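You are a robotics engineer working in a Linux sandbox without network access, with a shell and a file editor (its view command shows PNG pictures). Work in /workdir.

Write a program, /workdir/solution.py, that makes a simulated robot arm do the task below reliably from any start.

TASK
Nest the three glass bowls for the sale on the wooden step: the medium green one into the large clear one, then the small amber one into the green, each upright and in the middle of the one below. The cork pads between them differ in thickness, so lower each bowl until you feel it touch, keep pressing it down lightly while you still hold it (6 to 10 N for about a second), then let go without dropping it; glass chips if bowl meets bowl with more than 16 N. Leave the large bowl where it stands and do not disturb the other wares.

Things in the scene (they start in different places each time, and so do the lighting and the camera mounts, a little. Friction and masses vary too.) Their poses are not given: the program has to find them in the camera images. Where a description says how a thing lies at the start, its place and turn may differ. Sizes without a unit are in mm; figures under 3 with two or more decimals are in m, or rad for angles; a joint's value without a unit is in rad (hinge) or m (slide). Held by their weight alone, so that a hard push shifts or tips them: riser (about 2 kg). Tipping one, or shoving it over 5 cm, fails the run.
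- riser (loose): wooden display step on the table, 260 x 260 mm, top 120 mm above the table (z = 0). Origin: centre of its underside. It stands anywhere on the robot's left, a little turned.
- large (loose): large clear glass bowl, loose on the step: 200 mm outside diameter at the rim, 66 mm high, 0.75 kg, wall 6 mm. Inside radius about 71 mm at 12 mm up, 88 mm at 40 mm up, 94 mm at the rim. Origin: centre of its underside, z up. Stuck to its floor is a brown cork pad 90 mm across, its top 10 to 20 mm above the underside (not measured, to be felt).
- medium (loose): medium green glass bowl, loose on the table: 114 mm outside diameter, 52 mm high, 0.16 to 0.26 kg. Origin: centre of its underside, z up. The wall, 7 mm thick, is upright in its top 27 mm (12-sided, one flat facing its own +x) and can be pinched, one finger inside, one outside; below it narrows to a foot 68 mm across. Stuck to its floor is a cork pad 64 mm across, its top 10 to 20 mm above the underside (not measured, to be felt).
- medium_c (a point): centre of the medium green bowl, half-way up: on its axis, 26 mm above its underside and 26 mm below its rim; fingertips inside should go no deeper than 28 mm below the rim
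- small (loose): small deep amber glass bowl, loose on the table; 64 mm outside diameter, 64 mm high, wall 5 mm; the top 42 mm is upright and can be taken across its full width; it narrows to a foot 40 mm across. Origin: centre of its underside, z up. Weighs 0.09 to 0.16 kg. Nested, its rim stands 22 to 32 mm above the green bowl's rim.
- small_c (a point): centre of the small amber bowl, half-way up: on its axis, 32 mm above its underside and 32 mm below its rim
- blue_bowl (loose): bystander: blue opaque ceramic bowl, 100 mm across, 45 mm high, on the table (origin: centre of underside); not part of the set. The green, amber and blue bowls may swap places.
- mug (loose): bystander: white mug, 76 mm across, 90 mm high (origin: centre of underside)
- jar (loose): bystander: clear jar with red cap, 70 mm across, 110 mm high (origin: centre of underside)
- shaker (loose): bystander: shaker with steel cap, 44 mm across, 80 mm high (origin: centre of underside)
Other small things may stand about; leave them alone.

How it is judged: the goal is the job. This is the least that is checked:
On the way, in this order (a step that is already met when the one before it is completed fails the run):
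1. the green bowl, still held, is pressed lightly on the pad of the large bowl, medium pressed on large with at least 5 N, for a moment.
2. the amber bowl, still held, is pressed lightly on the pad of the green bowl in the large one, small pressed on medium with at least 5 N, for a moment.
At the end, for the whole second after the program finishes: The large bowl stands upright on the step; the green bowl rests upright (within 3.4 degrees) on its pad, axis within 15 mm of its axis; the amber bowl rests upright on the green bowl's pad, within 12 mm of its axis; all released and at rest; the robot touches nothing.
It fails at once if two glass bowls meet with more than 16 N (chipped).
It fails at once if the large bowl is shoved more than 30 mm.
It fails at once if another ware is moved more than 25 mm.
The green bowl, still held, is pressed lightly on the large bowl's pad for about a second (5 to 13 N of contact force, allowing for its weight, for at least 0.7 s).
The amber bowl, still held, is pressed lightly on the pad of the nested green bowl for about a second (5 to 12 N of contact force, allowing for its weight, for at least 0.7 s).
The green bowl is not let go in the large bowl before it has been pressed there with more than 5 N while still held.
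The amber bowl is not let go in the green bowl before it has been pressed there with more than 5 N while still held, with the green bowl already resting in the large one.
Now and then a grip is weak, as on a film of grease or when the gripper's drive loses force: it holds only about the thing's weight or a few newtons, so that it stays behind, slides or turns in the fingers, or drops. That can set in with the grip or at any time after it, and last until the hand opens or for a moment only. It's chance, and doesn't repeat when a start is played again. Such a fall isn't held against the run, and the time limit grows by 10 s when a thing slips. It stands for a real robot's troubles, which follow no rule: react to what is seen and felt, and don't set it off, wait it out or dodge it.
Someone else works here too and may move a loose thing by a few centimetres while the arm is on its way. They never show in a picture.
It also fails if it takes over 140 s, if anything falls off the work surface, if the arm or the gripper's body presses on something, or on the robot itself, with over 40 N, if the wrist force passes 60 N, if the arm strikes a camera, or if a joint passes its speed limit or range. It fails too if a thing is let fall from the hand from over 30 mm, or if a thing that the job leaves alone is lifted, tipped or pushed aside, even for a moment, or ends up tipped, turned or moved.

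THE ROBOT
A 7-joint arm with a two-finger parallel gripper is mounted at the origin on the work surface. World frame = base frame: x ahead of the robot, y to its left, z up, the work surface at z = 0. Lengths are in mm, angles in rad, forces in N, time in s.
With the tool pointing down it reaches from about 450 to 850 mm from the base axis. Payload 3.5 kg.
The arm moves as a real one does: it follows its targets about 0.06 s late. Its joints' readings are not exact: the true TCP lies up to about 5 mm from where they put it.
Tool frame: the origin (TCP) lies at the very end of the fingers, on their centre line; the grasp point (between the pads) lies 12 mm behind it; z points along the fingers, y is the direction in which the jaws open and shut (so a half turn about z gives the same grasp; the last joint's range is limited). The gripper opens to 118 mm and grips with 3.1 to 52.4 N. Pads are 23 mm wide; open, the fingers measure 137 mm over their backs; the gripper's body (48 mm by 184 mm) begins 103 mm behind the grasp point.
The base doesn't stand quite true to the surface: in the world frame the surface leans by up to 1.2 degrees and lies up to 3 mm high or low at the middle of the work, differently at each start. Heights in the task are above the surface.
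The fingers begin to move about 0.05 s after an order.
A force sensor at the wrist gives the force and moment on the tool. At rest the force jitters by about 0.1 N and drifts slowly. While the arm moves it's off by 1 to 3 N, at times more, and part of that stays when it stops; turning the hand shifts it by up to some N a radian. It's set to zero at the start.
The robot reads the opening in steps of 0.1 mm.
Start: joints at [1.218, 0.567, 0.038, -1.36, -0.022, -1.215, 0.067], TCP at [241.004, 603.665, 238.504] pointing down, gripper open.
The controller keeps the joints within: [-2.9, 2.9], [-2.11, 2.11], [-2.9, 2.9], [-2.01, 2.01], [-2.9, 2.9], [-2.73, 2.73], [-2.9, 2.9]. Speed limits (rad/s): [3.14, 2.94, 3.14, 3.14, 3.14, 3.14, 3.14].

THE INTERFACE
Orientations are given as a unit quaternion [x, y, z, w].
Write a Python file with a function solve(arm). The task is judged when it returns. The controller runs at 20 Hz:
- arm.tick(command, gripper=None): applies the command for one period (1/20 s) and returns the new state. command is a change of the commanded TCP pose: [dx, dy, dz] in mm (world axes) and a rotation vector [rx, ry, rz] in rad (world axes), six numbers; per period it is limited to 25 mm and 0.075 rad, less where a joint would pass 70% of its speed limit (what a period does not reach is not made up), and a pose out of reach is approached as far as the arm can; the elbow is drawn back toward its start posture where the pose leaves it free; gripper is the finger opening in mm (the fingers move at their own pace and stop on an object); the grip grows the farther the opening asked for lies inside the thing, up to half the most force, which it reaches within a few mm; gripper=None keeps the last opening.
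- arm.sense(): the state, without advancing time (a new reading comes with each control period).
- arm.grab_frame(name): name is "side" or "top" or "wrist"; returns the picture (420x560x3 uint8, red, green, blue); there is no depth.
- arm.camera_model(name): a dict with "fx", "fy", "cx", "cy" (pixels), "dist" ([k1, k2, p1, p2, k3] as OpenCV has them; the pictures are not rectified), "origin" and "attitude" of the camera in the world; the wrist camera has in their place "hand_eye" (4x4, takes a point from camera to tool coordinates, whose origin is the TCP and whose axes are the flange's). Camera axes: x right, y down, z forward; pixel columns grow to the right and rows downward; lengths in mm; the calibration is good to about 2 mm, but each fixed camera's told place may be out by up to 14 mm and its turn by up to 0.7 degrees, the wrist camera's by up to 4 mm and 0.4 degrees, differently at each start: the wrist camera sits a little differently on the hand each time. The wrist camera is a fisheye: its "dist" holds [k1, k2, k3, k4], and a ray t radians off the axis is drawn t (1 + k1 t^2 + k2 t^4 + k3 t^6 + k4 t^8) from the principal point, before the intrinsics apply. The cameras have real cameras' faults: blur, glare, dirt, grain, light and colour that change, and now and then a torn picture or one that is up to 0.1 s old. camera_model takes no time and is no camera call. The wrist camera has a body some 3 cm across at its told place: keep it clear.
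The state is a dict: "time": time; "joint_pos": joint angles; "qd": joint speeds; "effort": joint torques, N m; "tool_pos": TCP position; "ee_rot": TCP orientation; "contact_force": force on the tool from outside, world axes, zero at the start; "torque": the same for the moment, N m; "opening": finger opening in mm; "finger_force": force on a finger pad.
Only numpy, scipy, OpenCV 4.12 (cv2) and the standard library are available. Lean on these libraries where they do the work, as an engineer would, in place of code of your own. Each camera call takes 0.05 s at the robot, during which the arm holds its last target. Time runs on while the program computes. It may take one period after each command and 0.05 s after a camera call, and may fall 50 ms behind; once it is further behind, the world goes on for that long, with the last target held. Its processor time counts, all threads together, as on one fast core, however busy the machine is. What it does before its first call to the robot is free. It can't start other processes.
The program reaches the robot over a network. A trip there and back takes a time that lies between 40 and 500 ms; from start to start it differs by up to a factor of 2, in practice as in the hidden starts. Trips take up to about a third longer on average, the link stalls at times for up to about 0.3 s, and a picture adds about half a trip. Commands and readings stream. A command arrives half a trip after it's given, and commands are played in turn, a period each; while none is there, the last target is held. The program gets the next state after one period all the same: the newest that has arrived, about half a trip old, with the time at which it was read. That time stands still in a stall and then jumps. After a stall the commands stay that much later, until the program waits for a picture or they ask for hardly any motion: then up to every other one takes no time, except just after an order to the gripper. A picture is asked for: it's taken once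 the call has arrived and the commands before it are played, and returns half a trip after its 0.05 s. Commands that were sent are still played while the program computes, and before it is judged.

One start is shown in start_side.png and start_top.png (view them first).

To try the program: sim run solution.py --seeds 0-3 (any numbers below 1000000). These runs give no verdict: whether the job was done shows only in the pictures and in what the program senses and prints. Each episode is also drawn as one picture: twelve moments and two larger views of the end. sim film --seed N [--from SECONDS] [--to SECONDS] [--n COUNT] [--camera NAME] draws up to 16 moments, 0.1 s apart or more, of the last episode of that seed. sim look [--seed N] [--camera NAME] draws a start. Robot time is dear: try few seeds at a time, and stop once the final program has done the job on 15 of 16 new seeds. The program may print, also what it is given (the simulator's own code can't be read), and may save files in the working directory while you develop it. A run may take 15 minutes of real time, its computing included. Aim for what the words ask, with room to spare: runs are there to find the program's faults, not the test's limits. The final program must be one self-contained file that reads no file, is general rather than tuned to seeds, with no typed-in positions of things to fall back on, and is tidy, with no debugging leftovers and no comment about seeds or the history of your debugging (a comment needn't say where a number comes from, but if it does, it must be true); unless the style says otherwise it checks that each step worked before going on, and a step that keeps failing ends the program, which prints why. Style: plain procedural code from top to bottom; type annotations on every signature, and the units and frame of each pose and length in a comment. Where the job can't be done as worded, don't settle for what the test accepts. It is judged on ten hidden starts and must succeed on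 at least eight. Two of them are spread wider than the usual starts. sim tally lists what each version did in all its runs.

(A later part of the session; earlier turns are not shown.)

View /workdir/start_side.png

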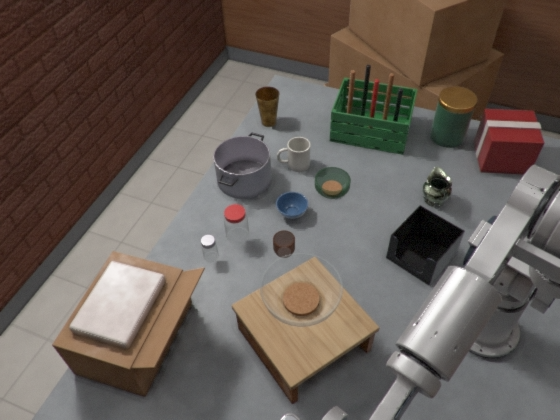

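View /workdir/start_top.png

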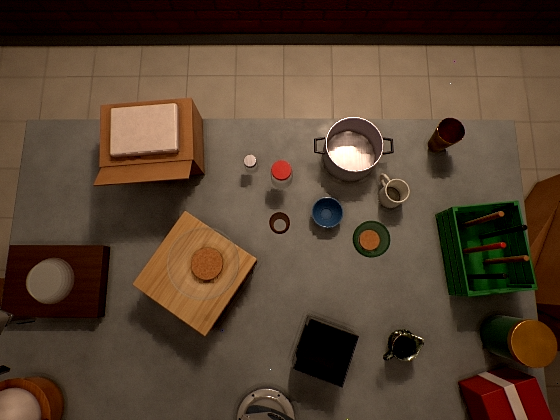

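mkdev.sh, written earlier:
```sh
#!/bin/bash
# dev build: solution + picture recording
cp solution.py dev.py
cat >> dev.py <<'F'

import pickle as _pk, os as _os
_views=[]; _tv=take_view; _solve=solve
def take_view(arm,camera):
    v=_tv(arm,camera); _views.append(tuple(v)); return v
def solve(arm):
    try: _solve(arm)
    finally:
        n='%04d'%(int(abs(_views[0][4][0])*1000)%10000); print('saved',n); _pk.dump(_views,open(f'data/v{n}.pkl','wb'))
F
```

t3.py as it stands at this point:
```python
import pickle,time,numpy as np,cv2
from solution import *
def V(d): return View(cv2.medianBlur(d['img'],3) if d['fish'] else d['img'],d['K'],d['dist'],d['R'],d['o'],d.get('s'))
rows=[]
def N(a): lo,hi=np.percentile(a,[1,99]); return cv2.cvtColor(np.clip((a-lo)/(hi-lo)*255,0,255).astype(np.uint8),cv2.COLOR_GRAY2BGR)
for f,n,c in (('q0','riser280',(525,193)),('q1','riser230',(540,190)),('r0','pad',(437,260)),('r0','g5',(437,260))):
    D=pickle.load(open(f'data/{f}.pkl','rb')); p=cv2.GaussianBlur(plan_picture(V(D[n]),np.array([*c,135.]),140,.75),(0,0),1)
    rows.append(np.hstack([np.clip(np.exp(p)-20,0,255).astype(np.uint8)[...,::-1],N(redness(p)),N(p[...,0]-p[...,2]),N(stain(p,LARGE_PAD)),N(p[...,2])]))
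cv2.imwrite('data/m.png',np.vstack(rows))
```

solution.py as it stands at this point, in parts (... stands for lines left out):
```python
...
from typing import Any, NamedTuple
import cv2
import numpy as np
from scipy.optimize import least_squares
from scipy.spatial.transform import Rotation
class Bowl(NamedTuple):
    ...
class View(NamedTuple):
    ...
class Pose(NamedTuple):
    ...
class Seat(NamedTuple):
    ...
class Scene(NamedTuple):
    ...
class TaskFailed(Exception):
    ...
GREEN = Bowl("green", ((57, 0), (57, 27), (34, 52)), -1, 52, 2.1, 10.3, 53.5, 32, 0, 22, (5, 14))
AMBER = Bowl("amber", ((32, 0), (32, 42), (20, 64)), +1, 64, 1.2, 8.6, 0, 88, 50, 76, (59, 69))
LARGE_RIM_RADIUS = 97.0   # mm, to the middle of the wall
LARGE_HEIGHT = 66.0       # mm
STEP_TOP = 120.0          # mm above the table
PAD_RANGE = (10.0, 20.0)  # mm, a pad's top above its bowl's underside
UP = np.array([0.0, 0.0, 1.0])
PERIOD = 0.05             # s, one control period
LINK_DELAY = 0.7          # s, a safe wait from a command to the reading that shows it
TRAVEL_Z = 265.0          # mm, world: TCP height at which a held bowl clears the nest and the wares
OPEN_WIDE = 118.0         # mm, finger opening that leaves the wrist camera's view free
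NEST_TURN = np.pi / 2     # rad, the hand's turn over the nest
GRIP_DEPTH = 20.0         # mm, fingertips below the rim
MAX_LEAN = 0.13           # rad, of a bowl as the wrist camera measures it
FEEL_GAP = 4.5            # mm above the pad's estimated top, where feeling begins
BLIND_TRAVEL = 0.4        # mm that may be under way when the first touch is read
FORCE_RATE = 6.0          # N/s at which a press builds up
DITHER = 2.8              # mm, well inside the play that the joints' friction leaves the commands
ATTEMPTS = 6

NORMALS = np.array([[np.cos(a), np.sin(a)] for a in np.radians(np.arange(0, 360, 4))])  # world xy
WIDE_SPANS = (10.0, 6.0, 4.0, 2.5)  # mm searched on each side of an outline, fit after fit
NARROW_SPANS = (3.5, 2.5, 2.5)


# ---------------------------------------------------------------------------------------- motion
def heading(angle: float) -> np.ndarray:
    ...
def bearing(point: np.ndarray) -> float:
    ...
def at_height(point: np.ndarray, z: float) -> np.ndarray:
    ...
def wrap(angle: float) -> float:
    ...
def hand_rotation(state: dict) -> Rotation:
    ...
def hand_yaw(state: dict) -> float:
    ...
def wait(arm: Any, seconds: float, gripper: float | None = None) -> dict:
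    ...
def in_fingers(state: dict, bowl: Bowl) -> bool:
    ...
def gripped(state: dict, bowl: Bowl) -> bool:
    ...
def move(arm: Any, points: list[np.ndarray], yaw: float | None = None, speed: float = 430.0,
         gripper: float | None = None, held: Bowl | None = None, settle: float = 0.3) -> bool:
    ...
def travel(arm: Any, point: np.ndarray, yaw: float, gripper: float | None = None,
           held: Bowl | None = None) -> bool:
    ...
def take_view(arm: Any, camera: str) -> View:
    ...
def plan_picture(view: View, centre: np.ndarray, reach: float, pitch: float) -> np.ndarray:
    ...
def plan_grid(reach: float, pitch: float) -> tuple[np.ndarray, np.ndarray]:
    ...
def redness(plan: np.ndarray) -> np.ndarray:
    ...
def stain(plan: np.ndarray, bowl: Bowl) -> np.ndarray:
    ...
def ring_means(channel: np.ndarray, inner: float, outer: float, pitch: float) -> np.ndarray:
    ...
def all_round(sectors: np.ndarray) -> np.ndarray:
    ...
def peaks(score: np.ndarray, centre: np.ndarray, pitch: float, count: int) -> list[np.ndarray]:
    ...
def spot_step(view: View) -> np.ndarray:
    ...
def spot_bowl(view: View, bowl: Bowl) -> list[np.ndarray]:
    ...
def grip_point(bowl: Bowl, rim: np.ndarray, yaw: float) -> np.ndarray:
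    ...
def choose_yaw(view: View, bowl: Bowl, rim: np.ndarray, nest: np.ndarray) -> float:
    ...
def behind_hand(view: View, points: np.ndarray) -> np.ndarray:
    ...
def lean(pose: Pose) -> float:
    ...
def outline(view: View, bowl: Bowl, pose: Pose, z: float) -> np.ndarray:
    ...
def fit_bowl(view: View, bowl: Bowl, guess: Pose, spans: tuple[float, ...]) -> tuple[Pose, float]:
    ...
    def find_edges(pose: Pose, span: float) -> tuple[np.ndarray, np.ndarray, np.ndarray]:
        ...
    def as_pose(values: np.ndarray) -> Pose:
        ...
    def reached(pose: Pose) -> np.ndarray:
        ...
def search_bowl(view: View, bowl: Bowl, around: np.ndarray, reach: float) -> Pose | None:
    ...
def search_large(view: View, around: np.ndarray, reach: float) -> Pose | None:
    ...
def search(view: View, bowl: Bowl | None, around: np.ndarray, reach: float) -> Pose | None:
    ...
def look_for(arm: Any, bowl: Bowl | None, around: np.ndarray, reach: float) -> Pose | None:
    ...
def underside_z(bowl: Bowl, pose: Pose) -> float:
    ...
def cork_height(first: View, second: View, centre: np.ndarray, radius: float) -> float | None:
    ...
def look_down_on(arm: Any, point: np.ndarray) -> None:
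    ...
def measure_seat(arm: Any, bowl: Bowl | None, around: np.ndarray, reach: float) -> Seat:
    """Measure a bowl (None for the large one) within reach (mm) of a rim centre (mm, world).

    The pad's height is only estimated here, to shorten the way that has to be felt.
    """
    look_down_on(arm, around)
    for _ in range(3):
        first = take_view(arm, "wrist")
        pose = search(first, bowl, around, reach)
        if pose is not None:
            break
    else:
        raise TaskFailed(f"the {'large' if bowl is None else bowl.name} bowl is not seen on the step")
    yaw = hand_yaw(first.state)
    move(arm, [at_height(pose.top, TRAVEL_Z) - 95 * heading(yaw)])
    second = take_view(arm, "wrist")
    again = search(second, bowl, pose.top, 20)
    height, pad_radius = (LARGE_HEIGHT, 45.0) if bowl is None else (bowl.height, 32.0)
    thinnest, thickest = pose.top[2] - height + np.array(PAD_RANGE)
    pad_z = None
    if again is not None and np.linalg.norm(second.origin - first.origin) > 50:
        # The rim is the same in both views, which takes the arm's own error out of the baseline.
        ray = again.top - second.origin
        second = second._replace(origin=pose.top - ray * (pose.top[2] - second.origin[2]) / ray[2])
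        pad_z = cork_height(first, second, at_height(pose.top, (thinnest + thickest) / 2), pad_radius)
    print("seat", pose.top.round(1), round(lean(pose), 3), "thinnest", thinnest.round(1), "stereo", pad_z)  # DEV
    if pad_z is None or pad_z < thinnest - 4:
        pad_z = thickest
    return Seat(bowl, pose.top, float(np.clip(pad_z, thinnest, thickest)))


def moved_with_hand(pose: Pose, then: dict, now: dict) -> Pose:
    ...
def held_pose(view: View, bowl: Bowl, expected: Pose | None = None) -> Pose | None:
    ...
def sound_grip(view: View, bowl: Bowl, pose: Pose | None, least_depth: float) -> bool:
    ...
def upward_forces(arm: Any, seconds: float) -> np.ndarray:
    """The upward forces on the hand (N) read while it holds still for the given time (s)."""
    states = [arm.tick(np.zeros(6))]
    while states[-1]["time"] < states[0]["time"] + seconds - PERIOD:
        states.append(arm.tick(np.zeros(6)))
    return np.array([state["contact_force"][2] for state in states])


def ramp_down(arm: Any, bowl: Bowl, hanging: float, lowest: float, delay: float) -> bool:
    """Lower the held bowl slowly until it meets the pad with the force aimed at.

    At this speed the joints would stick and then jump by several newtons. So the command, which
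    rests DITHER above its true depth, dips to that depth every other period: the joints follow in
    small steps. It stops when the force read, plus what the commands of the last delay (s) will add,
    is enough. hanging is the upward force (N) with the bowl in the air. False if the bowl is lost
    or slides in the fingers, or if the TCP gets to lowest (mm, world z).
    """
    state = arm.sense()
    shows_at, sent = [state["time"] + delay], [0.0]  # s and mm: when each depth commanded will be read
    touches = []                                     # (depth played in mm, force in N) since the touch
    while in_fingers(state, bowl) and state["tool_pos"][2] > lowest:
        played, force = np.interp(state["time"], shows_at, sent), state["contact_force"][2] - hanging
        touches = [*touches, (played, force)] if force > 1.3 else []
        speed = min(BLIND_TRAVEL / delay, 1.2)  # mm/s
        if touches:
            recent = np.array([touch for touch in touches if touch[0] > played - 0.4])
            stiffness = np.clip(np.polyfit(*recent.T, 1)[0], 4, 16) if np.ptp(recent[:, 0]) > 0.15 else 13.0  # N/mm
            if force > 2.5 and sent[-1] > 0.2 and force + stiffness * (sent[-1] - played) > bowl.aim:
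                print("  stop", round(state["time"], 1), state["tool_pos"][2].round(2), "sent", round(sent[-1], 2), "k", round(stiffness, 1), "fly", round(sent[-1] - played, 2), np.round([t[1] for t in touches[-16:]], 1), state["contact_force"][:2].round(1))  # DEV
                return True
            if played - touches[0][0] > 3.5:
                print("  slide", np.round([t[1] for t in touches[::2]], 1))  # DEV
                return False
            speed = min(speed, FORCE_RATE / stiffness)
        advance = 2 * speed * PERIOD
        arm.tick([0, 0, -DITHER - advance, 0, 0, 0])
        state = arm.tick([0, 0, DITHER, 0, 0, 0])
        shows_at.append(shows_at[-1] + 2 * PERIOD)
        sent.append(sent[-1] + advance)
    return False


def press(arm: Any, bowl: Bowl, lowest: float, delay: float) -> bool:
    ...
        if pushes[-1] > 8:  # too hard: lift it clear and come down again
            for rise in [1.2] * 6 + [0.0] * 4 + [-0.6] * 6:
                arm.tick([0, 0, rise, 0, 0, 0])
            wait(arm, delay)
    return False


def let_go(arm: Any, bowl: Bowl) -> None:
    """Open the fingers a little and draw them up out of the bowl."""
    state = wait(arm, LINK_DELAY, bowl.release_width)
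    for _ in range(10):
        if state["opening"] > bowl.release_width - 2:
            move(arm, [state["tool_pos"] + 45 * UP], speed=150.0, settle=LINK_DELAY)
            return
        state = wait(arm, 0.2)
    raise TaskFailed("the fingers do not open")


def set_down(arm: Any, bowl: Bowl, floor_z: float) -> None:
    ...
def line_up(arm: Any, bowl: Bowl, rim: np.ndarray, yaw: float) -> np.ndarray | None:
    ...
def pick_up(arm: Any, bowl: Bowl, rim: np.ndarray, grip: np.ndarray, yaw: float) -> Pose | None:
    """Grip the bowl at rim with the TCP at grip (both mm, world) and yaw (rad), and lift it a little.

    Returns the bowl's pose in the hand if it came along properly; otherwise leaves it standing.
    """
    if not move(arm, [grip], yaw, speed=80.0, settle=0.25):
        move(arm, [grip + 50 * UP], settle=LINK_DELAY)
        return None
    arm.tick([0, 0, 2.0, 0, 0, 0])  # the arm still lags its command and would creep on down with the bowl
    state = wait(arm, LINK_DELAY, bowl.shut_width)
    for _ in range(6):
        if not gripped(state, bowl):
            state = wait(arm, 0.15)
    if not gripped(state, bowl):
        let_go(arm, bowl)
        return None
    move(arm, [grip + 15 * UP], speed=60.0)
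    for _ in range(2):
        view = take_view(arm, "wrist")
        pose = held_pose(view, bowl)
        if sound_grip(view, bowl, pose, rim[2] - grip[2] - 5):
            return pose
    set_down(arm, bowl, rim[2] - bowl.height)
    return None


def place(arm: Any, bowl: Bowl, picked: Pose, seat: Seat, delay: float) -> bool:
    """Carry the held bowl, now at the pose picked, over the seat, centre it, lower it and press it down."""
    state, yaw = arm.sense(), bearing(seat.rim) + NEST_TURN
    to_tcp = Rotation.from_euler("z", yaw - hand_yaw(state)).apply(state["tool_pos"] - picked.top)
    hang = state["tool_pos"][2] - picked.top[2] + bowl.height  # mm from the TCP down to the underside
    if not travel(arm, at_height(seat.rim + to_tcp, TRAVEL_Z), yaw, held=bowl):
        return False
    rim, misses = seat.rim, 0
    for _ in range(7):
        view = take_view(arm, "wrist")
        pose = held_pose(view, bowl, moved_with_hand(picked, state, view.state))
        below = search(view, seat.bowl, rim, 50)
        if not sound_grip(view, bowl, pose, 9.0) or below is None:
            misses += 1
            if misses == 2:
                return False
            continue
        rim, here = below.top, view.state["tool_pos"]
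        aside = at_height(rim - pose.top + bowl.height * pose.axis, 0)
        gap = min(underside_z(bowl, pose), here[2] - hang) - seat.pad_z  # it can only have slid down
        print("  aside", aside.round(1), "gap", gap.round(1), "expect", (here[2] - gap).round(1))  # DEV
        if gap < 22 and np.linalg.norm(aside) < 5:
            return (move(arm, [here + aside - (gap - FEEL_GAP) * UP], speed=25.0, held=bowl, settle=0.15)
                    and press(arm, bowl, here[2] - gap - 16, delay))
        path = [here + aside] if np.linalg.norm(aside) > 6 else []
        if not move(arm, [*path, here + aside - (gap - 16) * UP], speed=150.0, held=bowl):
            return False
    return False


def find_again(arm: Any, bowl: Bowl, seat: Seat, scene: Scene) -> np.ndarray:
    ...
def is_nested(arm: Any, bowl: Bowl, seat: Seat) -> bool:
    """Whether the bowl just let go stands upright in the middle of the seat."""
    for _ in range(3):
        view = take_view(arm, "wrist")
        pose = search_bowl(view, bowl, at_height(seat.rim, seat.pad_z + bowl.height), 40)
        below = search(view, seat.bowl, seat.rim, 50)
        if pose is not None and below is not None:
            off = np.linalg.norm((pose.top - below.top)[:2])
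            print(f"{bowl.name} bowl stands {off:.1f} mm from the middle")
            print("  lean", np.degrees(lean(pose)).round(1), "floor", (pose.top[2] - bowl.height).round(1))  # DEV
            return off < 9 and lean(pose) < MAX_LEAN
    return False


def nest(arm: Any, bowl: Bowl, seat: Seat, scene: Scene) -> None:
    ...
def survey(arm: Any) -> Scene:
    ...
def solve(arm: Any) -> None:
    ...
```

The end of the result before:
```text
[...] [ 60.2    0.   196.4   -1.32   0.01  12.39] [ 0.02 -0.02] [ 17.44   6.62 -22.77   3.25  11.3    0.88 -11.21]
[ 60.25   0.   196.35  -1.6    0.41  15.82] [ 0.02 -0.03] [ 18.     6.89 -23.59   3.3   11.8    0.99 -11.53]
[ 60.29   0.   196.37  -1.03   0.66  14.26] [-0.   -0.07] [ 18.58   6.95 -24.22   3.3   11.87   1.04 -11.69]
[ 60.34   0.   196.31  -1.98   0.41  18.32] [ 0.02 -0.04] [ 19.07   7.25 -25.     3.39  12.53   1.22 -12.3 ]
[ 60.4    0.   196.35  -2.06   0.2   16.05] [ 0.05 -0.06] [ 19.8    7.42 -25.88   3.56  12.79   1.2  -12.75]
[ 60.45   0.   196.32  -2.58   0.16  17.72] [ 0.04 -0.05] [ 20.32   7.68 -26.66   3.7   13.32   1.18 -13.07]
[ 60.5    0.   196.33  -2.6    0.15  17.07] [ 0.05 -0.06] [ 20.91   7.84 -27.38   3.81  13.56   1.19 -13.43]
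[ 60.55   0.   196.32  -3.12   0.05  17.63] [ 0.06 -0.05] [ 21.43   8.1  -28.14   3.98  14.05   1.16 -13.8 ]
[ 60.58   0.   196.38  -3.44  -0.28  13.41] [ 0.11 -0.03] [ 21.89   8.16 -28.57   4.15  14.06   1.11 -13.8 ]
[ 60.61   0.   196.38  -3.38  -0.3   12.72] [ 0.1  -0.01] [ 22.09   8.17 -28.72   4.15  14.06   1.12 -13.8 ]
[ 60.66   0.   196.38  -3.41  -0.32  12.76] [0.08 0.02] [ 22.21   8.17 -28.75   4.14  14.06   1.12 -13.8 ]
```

```bash
cd /workdir; python3 - <<'E'
import numpy as np,cv2
np.set_printoptions(linewidth=250,suppress=True)
rows=[]
for f in ('3423','7138','4839','1749','5093','9116'):
    L=np.load(f'data/l{f}.npy'); im=np.full((300,1800,3),255,np.uint8); x=L[:,0]*15
    cv2.line(im,(0,150),(1800,150),(200,200,200))
    for y,c in ((L[:,12]*200,(0,0,255)),((L[:,13]+1.7)*200,(255,0,0)),(L[:,5]*5-120,(0,150,0)),((abs(abs(L[:,1])-2.85)<.1)*10.+130,(0,0,0))): cv2.polylines(im,[np.c_[x,150-y].astype(np.int32)],False,c,1,cv2.LINE_AA)
    cv2.putText(im,f,(5,20),0,.6,(0,0,0)); rows.append(im)
cv2.imwrite('data/m.png',np.vstack(rows))
E
```

View /workdir/data/m.png

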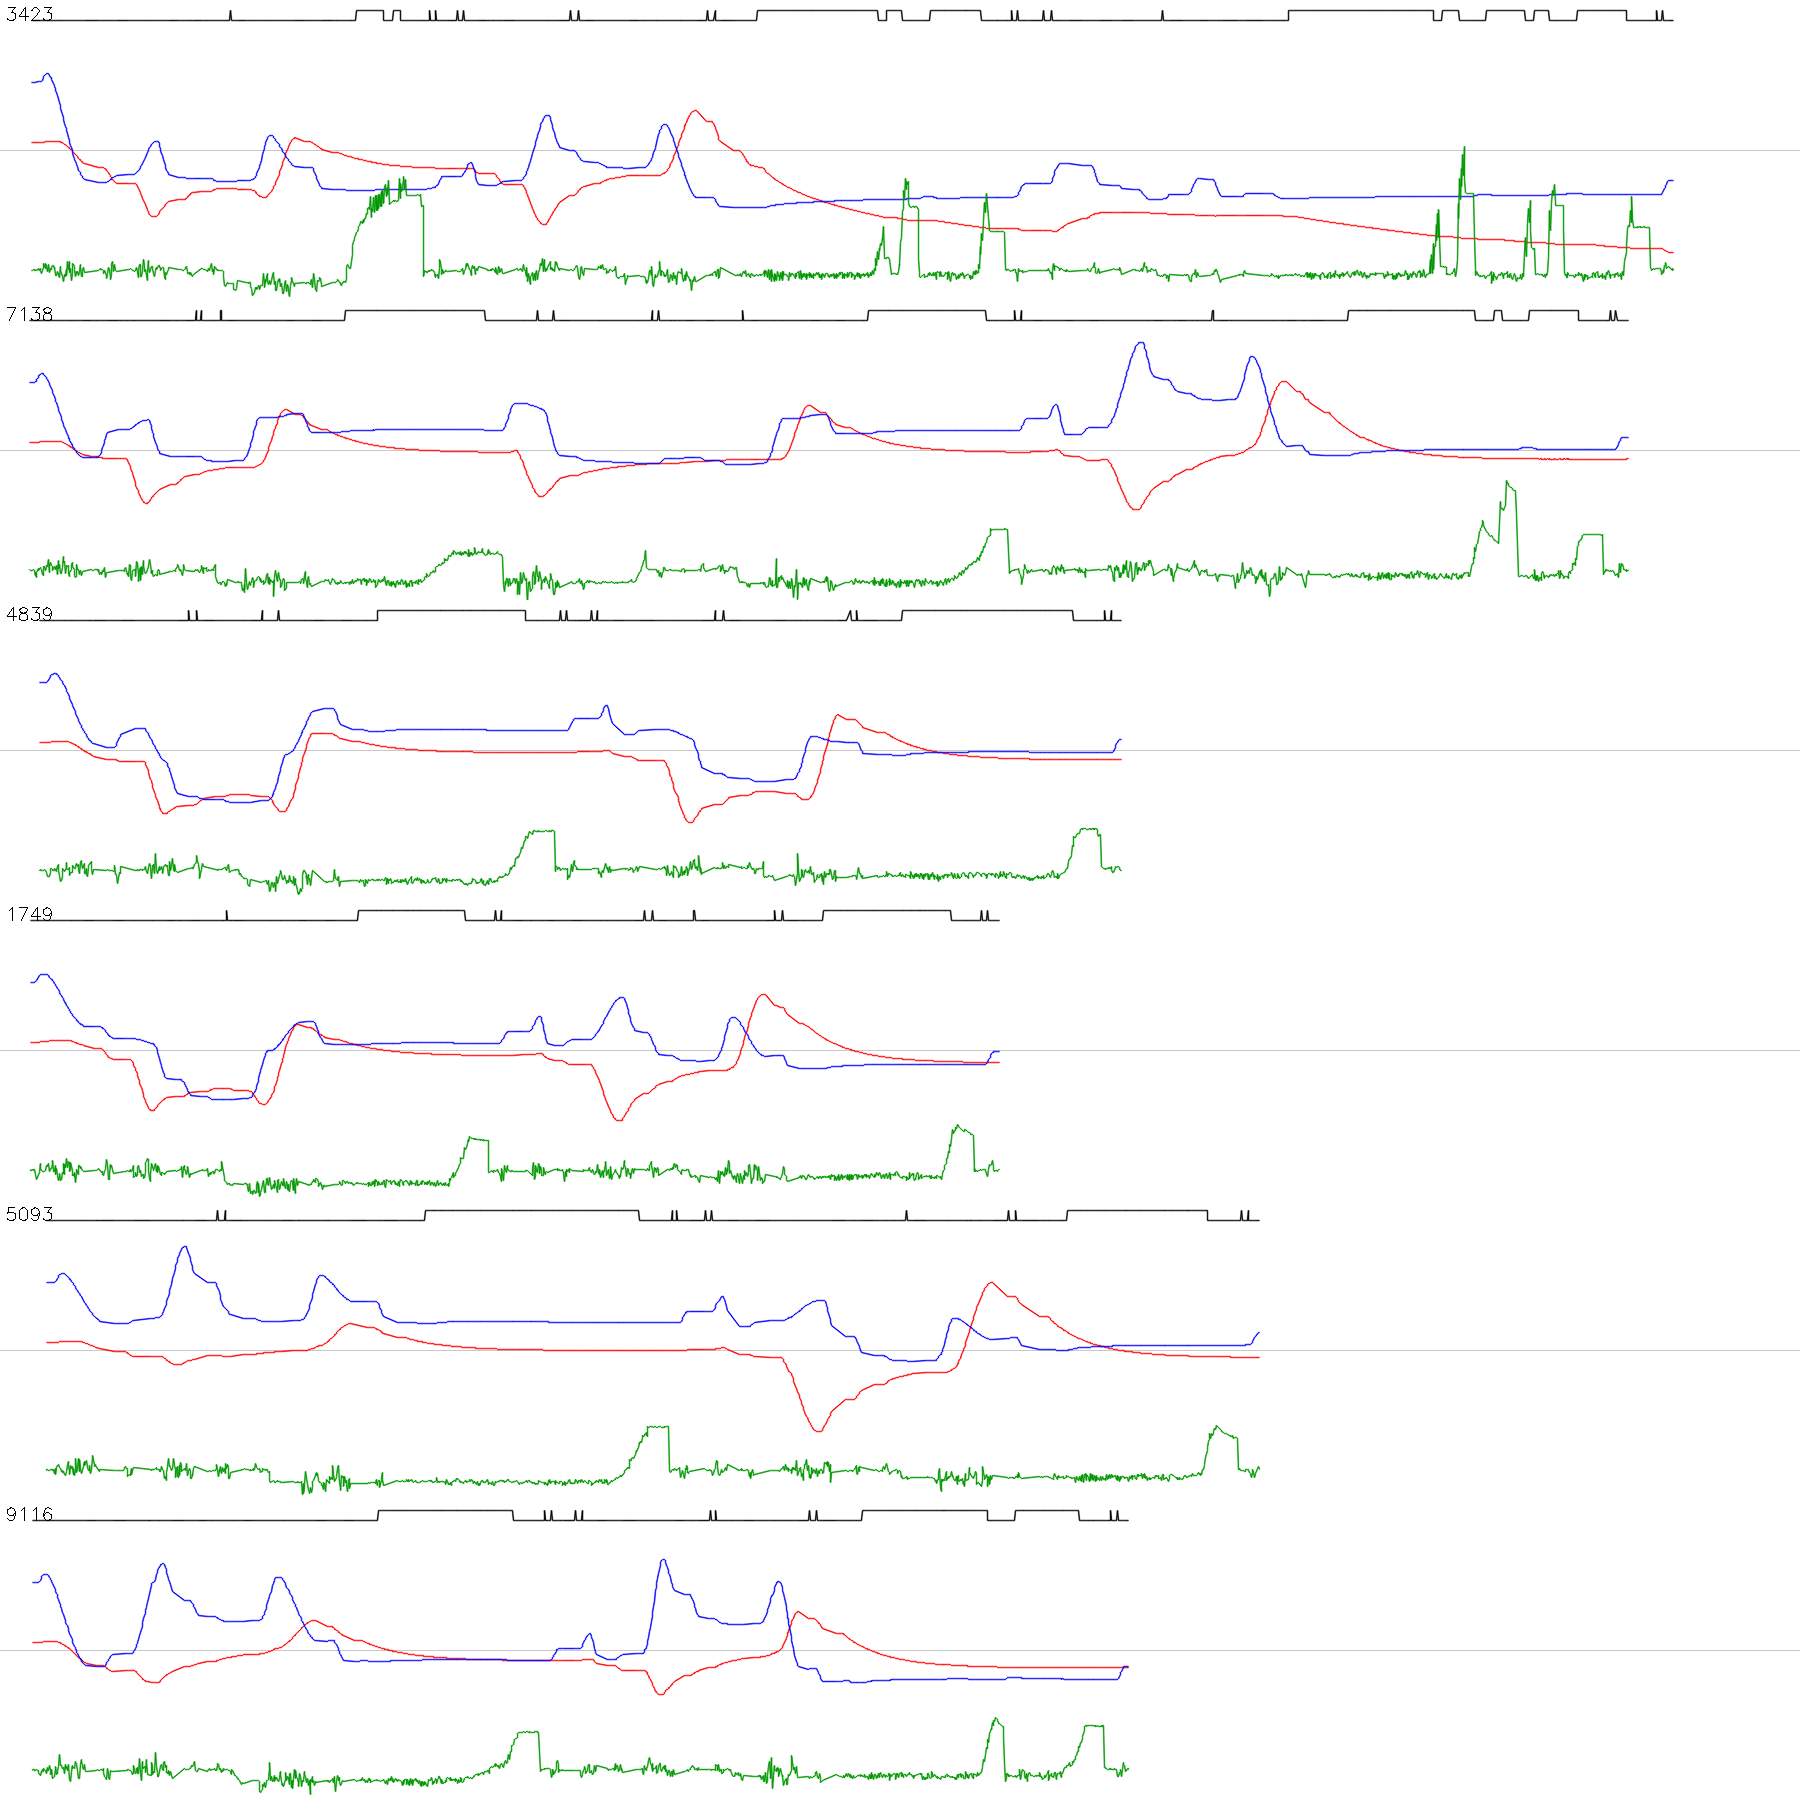

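```bash
cd /workdir; python3 - <<'E'
s=open('solution.py').read()
def rep(a,b,new):
    global s
    i=s.index(a); j=s.index(b,i); s=s[:i]+new+s[j:]
rep('def ramp_down','def let_go','''def ramp_down(arm: Any, bowl: Bowl, hanging: float, aim: float, delay: float) -> bool:
    """Lower the held bowl slowly, in one unbroken motion, until it meets the pad with about aim (N).

    It stops when the force read, plus what the commands of the last delay (s) will add, is enough.
    At this speed the joints would stick and then jump by several newtons, so the command is dithered:
    the joints then follow in small steps. With the elbow near its limit the dither would shake the
    arm, and is left out. hanging is the upward force (N) with the bowl in the air.
    False if the bowl is lost, slides in the fingers or meets nothing.
    """
    dither = DITHER if abs(arm.sense()["joint_pos"][3]) < ELBOW_NEAR_LIMIT else 0.0
    state = arm.tick([0, 0, dither, 0, 0, 0])
    shows_at, sent = [state["time"] + delay], [0.0]  # s and mm: when each depth commanded will be read
    touches = []                                     # (depth played in mm, force in N) since the touch
    while in_fingers(state, bowl) and sent[-1] < FEEL_RANGE:
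        played, force = np.interp(state["time"], shows_at, sent), state["contact_force"][2] - hanging
        touches = [*touches, (played, force)] if force > 1.3 else []
        speed = min(BLIND_TRAVEL / delay, 1.2)  # mm/s
        if touches:
            recent = np.array([touch for touch in touches if touch[0] > played - 0.4])
            stiffness = np.clip(np.polyfit(*recent.T, 1)[0], 4, 16) if np.ptp(recent[:, 0]) > 0.15 else 13.0  # N/mm
            if force > 2.5 and force + stiffness * (sent[-1] - played) > aim:
                print("  stop", round(state["time"], 1), state["tool_pos"][2].round(2), "sent", round(sent[-1], 2), "k", round(stiffness, 1), "fly", round(sent[-1] - played, 2), np.round([t[1] for t in touches[-10:]], 1), "j4", state["joint_pos"][3].round(2), dither)  # DEV
                return True
            if played - touches[0][0] > 3.5:
                print("  slide", np.round([t[1] for t in touches[::2]], 1))  # DEV
                return False
            speed = min(speed, FORCE_RATE / stiffness)
        arm.tick([0, 0, -speed * PERIOD - dither, 0, 0, 0])
        state = arm.tick([0, 0, -speed * PERIOD + dither, 0, 0, 0])
        shows_at.append(shows_at[-1] + 2 * PERIOD)
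        sent.append(sent[-1] + 2 * speed * PERIOD)
    return False


def press(arm: Any, bowl: Bowl, start: np.ndarray, delay: float) -> bool:
    """Feel for the pad with the held bowl and press it there with 6 to 10 N for about a second.

    Feeling begins with the TCP at start (mm, world); delay (s) is the link's. The force can't be
    trimmed once the joints have stopped, so a press that misses is lifted off and made again.
    """
    aim = bowl.aim
    for attempt in range(5):
        in_the_air = np.median(upward_forces(arm, 0.15))
        if not move(arm, [start], speed=20.0, held=bowl, settle=delay + 0.15):
            return False
        hanging = np.median(upward_forces(arm, 0.25))
        if hanging < in_the_air + 1.5:  # not touching yet, as it should be
            if not ramp_down(arm, bowl, hanging, aim, delay):
                return False
            wait(arm, delay)
            contact = upward_forces(arm, 0.2) - hanging
            if 6 < contact[-1] < 10.3 + bowl.weight:
                contact = np.r_[contact[1:], upward_forces(arm, 0.6) - hanging]
            push = contact.mean() - bowl.weight
            print("  then", contact.round(1), arm.sense()["contact_force"].round(1))  # DEV
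            steady = 6 < contact.min() and contact.max() < 10.3 + bowl.weight and in_fingers(arm.sense(), bowl)
            if steady and push < 10 and (push > 6 or attempt >= 2):  # in the end 6 N at the pad will do
                print(f"{bowl.name} bowl pressed on the pad with {contact.mean():.1f} N, its weight included")
                return True
            aim = np.clip(aim + 0.25 * (8 - push), bowl.aim - 2, bowl.aim + 1)
        here = arm.sense()["tool_pos"]
        start = here + 2.5 * UP
        if not move(arm, [here + 9 * UP], speed=40.0, held=bowl, settle=delay + 0.25):
            return False
    return False


''')
s=s.replace('''            return (move(arm, [here + aside - (gap - FEEL_GAP) * UP], speed=25.0, held=bowl, settle=0.15)
                    and press(arm, bowl, here[2] - gap - 16, delay))
''','''            return press(arm, bowl, here + aside - (gap - FEEL_GAP) * UP, delay)
''')
s=s.replace('''ATTEMPTS = 6
''','''ELBOW_NEAR_LIMIT = 1.86   # rad, of the fourth joint
ATTEMPTS = 6
''').replace('''BLIND_TRAVEL =''','''FEEL_RANGE = 24.0         # mm commanded, after which feeling is given up
BLIND_TRAVEL =''')
s=s.replace('''    if pad_z is None or pad_z < thinnest - 4:
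        pad_z = thickest
    return Seat(bowl, pose.top, float(np.clip(pad_z, thinnest, thickest)))
''','''    if pad_z is None or not thinnest - 3 < pad_z < thickest + 8:
        pad_z = thickest + 3  # too high only costs time
    return Seat(bowl, pose.top, max(pad_z, thinnest))
''')
s=s.replace("if not move(arm, [grip], yaw, speed=80.0","if not move(arm, [grip - 1.2 * UP], yaw, speed=80.0")
s=s.replace('''            return off < 9 and lean(pose) < MAX_LEAN
''','''            if off < 9:
                return True
''').replace('''    """Whether the bowl just let go stands upright in the middle of the seat."""
''','''    """Whether the bowl just let go stands in the middle of the seat, where it has nothing to lean on."""
    wait(arm, 0.3, OPEN_WIDE)
''')
open('solution.py','w').write(s)
E
./mkdev.sh; sim run dev.py --seeds 18,29,11,16 > out.txt; grep -v -e track -e cork -e '  see' -e held -e '^    delay' out.txt | sed 's/array//'
```

```text
seed 18: ran (79.2 s, 1.59 s of it while the program computed)
  peaks (forces smoothed over 0.04 s; joint_speed as a share of its limit): {'wrist_N': 12.42, 'joint_speed': 0.28}; upsets: ['medium was moved 35 mm at 10.9 s']
  printed:
    seat [409.9 139.2 180.7] 0.0 thinnest 124.7 stereo 137.8202231336922
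    green [ 380. -253.   52.] turn 1.9
      aside [-1.5  1.3  0. ] gap 94.6 expect 170.1
      aside [ 0.4 -0.5  0. ] gap 15.1 expect 170.1
      stop 28.9 171.16 sent 4.31 k 9.0 fly 0.36 [1.8 2.5 2.9 3.9 4.3 4.6 5.5 6.1 6.6 8. ] j4 -1.89 0.0
      then [10.5 10.4 10.5 10.6 10.8 10.8 10.8 10.8 11.1 11.2 11.2 11.2 11.3 11.4
     11.4 11.6] [1.5 0.7 9. ]
    green bowl pressed on the pad with 11.0 N, its weight included
    green bowl stands 0.9 mm from the middle
      lean 1.0 floor 138.7
    seat [408.8 140.6 190.3] 0.01 thinnest 148.3 stereo 153.10746733441914
    amber [ 398. -385.   64.] turn 1.6
      aside [1.8 2.2 0. ] gap 66.9 expect 197.3
      aside [-1.  -0.4  0. ] gap 16.0 expect 197.2
      stop 59.7 196.89 sent 5.9 k 13.0 fly 0.41 [4.] j4 -1.98 0.0
      then [12.4 12.3 12.3 12.3 12.3] [-1.4  0.4 11.2]
      stop 66.6 196.78 sent 3.33 k 13.0 fly 0.39 [8.] j4 -1.97 0.0
      then [13.2 13.2 13.2 13.2 13.2] [-1.7  0.6 12.3]
      stop 73.2 196.91 sent 3.09 k 13.0 fly 0.34 [1.6 2.6] j4 -1.97 0.0
      then [6.8 6.8 6.7 6.8 6.7 6.8 6.7 6.8 6.8 6.7 6.7 6.8 6.8 6.9 6.7 6.8] [-1.8 -0.7  5.5]
    amber bowl pressed on the pad with 6.8 N, its weight included
    amber bowl stands 2.0 mm from the middle
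      lean 1.8 floor 152.7
    the bowls are nested
    saved 3423 peak read 12.9 [67.  -2.1  0.4 12.8]
seed 29: ran (78.66 s, 1.35 s of it while the program computed)
  peaks (forces smoothed over 0.04 s; joint_speed as a share of its limit): {'wrist_N': 8.5, 'joint_speed': 0.29}
  printed:
    seat [363.5 233.  178.3] 0.0 thinnest 122.3 stereo 131.10964056697094
    green [ 491. -205.   52.] turn -0.7
      aside [1.3 0.  0. ] gap 101.4 expect 162.6
      aside [-0.1  0.4  0. ] gap 15.3 expect 162.4
      stop 38.8 160.73 sent 7.37 k 4.0 fly 0.34 [6.7 7.  7.3 7.5 7.8 7.8 7.7 8.2 8.4 9. ] j4 -1.9 0.0
      then [10.2 10.1 10.2 10.  10.  10.3 10.1 10.1 10.2 10.  10.2 10.  10.1 10.
     10.1 10.1] [-2.2  2.9  8.5]
    green bowl pressed on the pad with 10.1 N, its weight included
    green bowl stands 1.1 mm from the middle
      lean 1.1 floor 130.4
    seat [363.7 234.4 181.1] 0.026 thinnest 139.1 stereo 146.68825529973947
    amber [ 557. -328.   64.] turn 2.3
      aside [0.7 4.7 0. ] gap 73.5 expect 190.2
      aside [-0.6 -0.5  0. ] gap 15.9 expect 190.1
      stop 72.6 190.21 sent 5.76 k 14.4 fly 0.31 [1.3 2.2 3.3 4.9] j4 -1.98 0.0
      then [7.6 7.6 7.5 7.6 7.6 7.6 7.6 7.5 7.6 7.5 7.7 7.6 7.5 7.6 7.6 7.5 7.6 7.6] [-3.2  0.7  6.5]
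    amber bowl pressed on the pad with 7.6 N, its weight included
    amber bowl stands 3.0 mm from the middle
      lean 2.4 floor 145.7
    the bowls are nested
    saved 6910 peak read 9.4 [39.2 -2.   2.6  8.8]
seed 11: ran (77.89 s, 1.35 s of it while the program computed)
  peaks (forces smoothed over 0.04 s; joint_speed as a share of its limit): {'wrist_N': 9.82, 'joint_speed': 0.26}
  printed:
    seat [413.9 133.3 175.4] 0.0 thinnest 119.4 stereo 123.26091233528058
    green [ 329. -409.   52.] turn 1.8
      aside [1.2 1.5 0. ] gap 107.1 expect 157.3
      aside [-0.1 -0.1  0. ] gap 15.2 expect 157.2
      stop 39.2 154.72 sent 8.3 k 12.2 fly 0.42 [3.1 3.6 3.4 3.7 3.2 3.3 3.3 3.3 6.8 7.7] j4 -1.9 0.0
      then [11.5 11.7 11.6 11.6 11.6 11.6 11.6 11.5 11.5 11.6 11.6 11.2 11.2 11.1
     11.1 11.1 11.1] [1.3 0.9 9.1]
    green bowl pressed on the pad with 11.4 N, its weight included
    green bowl stands 1.2 mm from the middle
      lean 1.9 floor 120.7
    seat [415.7 134.9 172.2] 0.019 thinnest 130.2 stereo 139.61099541145938
    amber [ 611. -103.   64.] turn 1.4
      aside [0.3 4.3 0. ] gap 80.5 expect 182.8
      aside [-1.5 -0.5  0. ] gap 16.6 expect 182.7
      stop 71.7 183.37 sent 4.84 k 13.0 fly 0.41 [1.9 4.8] j4 -1.99 0.0
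      then [10.8 10.8 10.9 10.9 10.9 10.8 10.9 10.9 10.9 10.9 10.9 10.9 11.  10.9
     10.9 11. ] [-0.2  0.9 10.2]
    amber bowl pressed on the pad with 10.9 N, its weight included
    amber bowl stands 2.1 mm from the middle
      lean 1.7 floor 139.5
    the bowls are nested
    saved 9972 peak read 10.2 [72.3 -0.3  0.9 10.2]
seed 16: ran (112.57 s, 1.55 s of it while the program computed)
  peaks (forces smoothed over 0.04 s; joint_speed as a share of its limit): {'wrist_N': 11.31, 'joint_speed': 0.28}; upsets: ['medium was moved 20 mm at 9.4 s']
  printed:
    seat [488.4 234.6 183.5] 0.0 thinnest 127.5 stereo 136.3559540871903
    green [ 473. -163.   52.] turn 1.4
      aside [-0.4  1.   0. ] gap 93.5 expect 170.9
      aside [1.6 0.7 0. ] gap 15.5 expect 170.8
      slide [1.5 2.1 2.4 3.3 3.5 4.2 5.  5.4 5.9 7.2 7.6 7.9 7.8 8.  7.9 8.1 7.8 7.7
     7.7]
    green bowl slipped or could not be seated
    green [ 497. -151.   58.] turn 1.36
      aside [-0.3  0.4  0. ] gap 96.6 expect 167.6
      aside [1.9 0.9 0. ] gap 15.4 expect 167.4
      stop 64.9 168.29 sent 6.25 k 7.2 fly 0.42 [3.3 3.2 3.8 3.8 4.7 4.3 5.7 5.6 6.7 7.5] j4 -1.61 2.8
      then [10.4 10.5 10.5 10.4 10.4  8.6  8.6  8.6  8.6  8.7  8.5  8.6  8.6  8.6
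      8.5] [1.4 1.3 6.3]
    green bowl pressed on the pad with 9.2 N, its weight included
    green bowl stands 2.4 mm from the middle
      lean 2.0 floor 136.8
    seat [491.  236.  188.9] 0.021 thinnest 146.9 stereo 154.13180295155337
    amber [ 656. -163.   64.] turn 0.2
      aside [1.1 2.3 0. ] gap 64.9 expect 200.2
      aside [ 0.4 -0.2  0. ] gap 14.8 expect 200.2
      stop 98.1 199.59 sent 7.36 k 13.4 fly 0.22 [2.  3.6 4.4 5.6 8.1] j4 -1.71 2.8
      then [11.7 11.  10.7 10.3 10.2 10.1  9.9  9.6  9.3  9.1  6.9  6.5  6.3  6.2
      6.1  6. ] [0.7 0.4 4.9]
      stop 106.9 199.59 sent 4.65 k 16.0 fly 0.28 [2.9 3.6 4.8 8.1] j4 -1.71 2.8
      then [10.1 10.  10.1 10.1 10.1 10.1 10.1 10.1 10.1 10.1 10.1 10.1 10.1 10.
     10.1] [-0.8  0.3  8.9]
    amber bowl pressed on the pad with 10.1 N, its weight included
    amber bowl stands 1.0 mm from the middle
      lean 1.2 floor 153.1
    the bowls are nested
    saved 7138 peak read 11.3 [98.5 -0.4  0.2 11.3]
seed 11 drawn, picture: /workdir/pics/film_28_11.png
seed 16 drawn, picture: /workdir/pics/film_28_16.png
seed 18 drawn, picture: /workdir/pics/film_28_18.png
seed 29 drawn, picture: /workdir/pics/film_28_29.png
4 run
```

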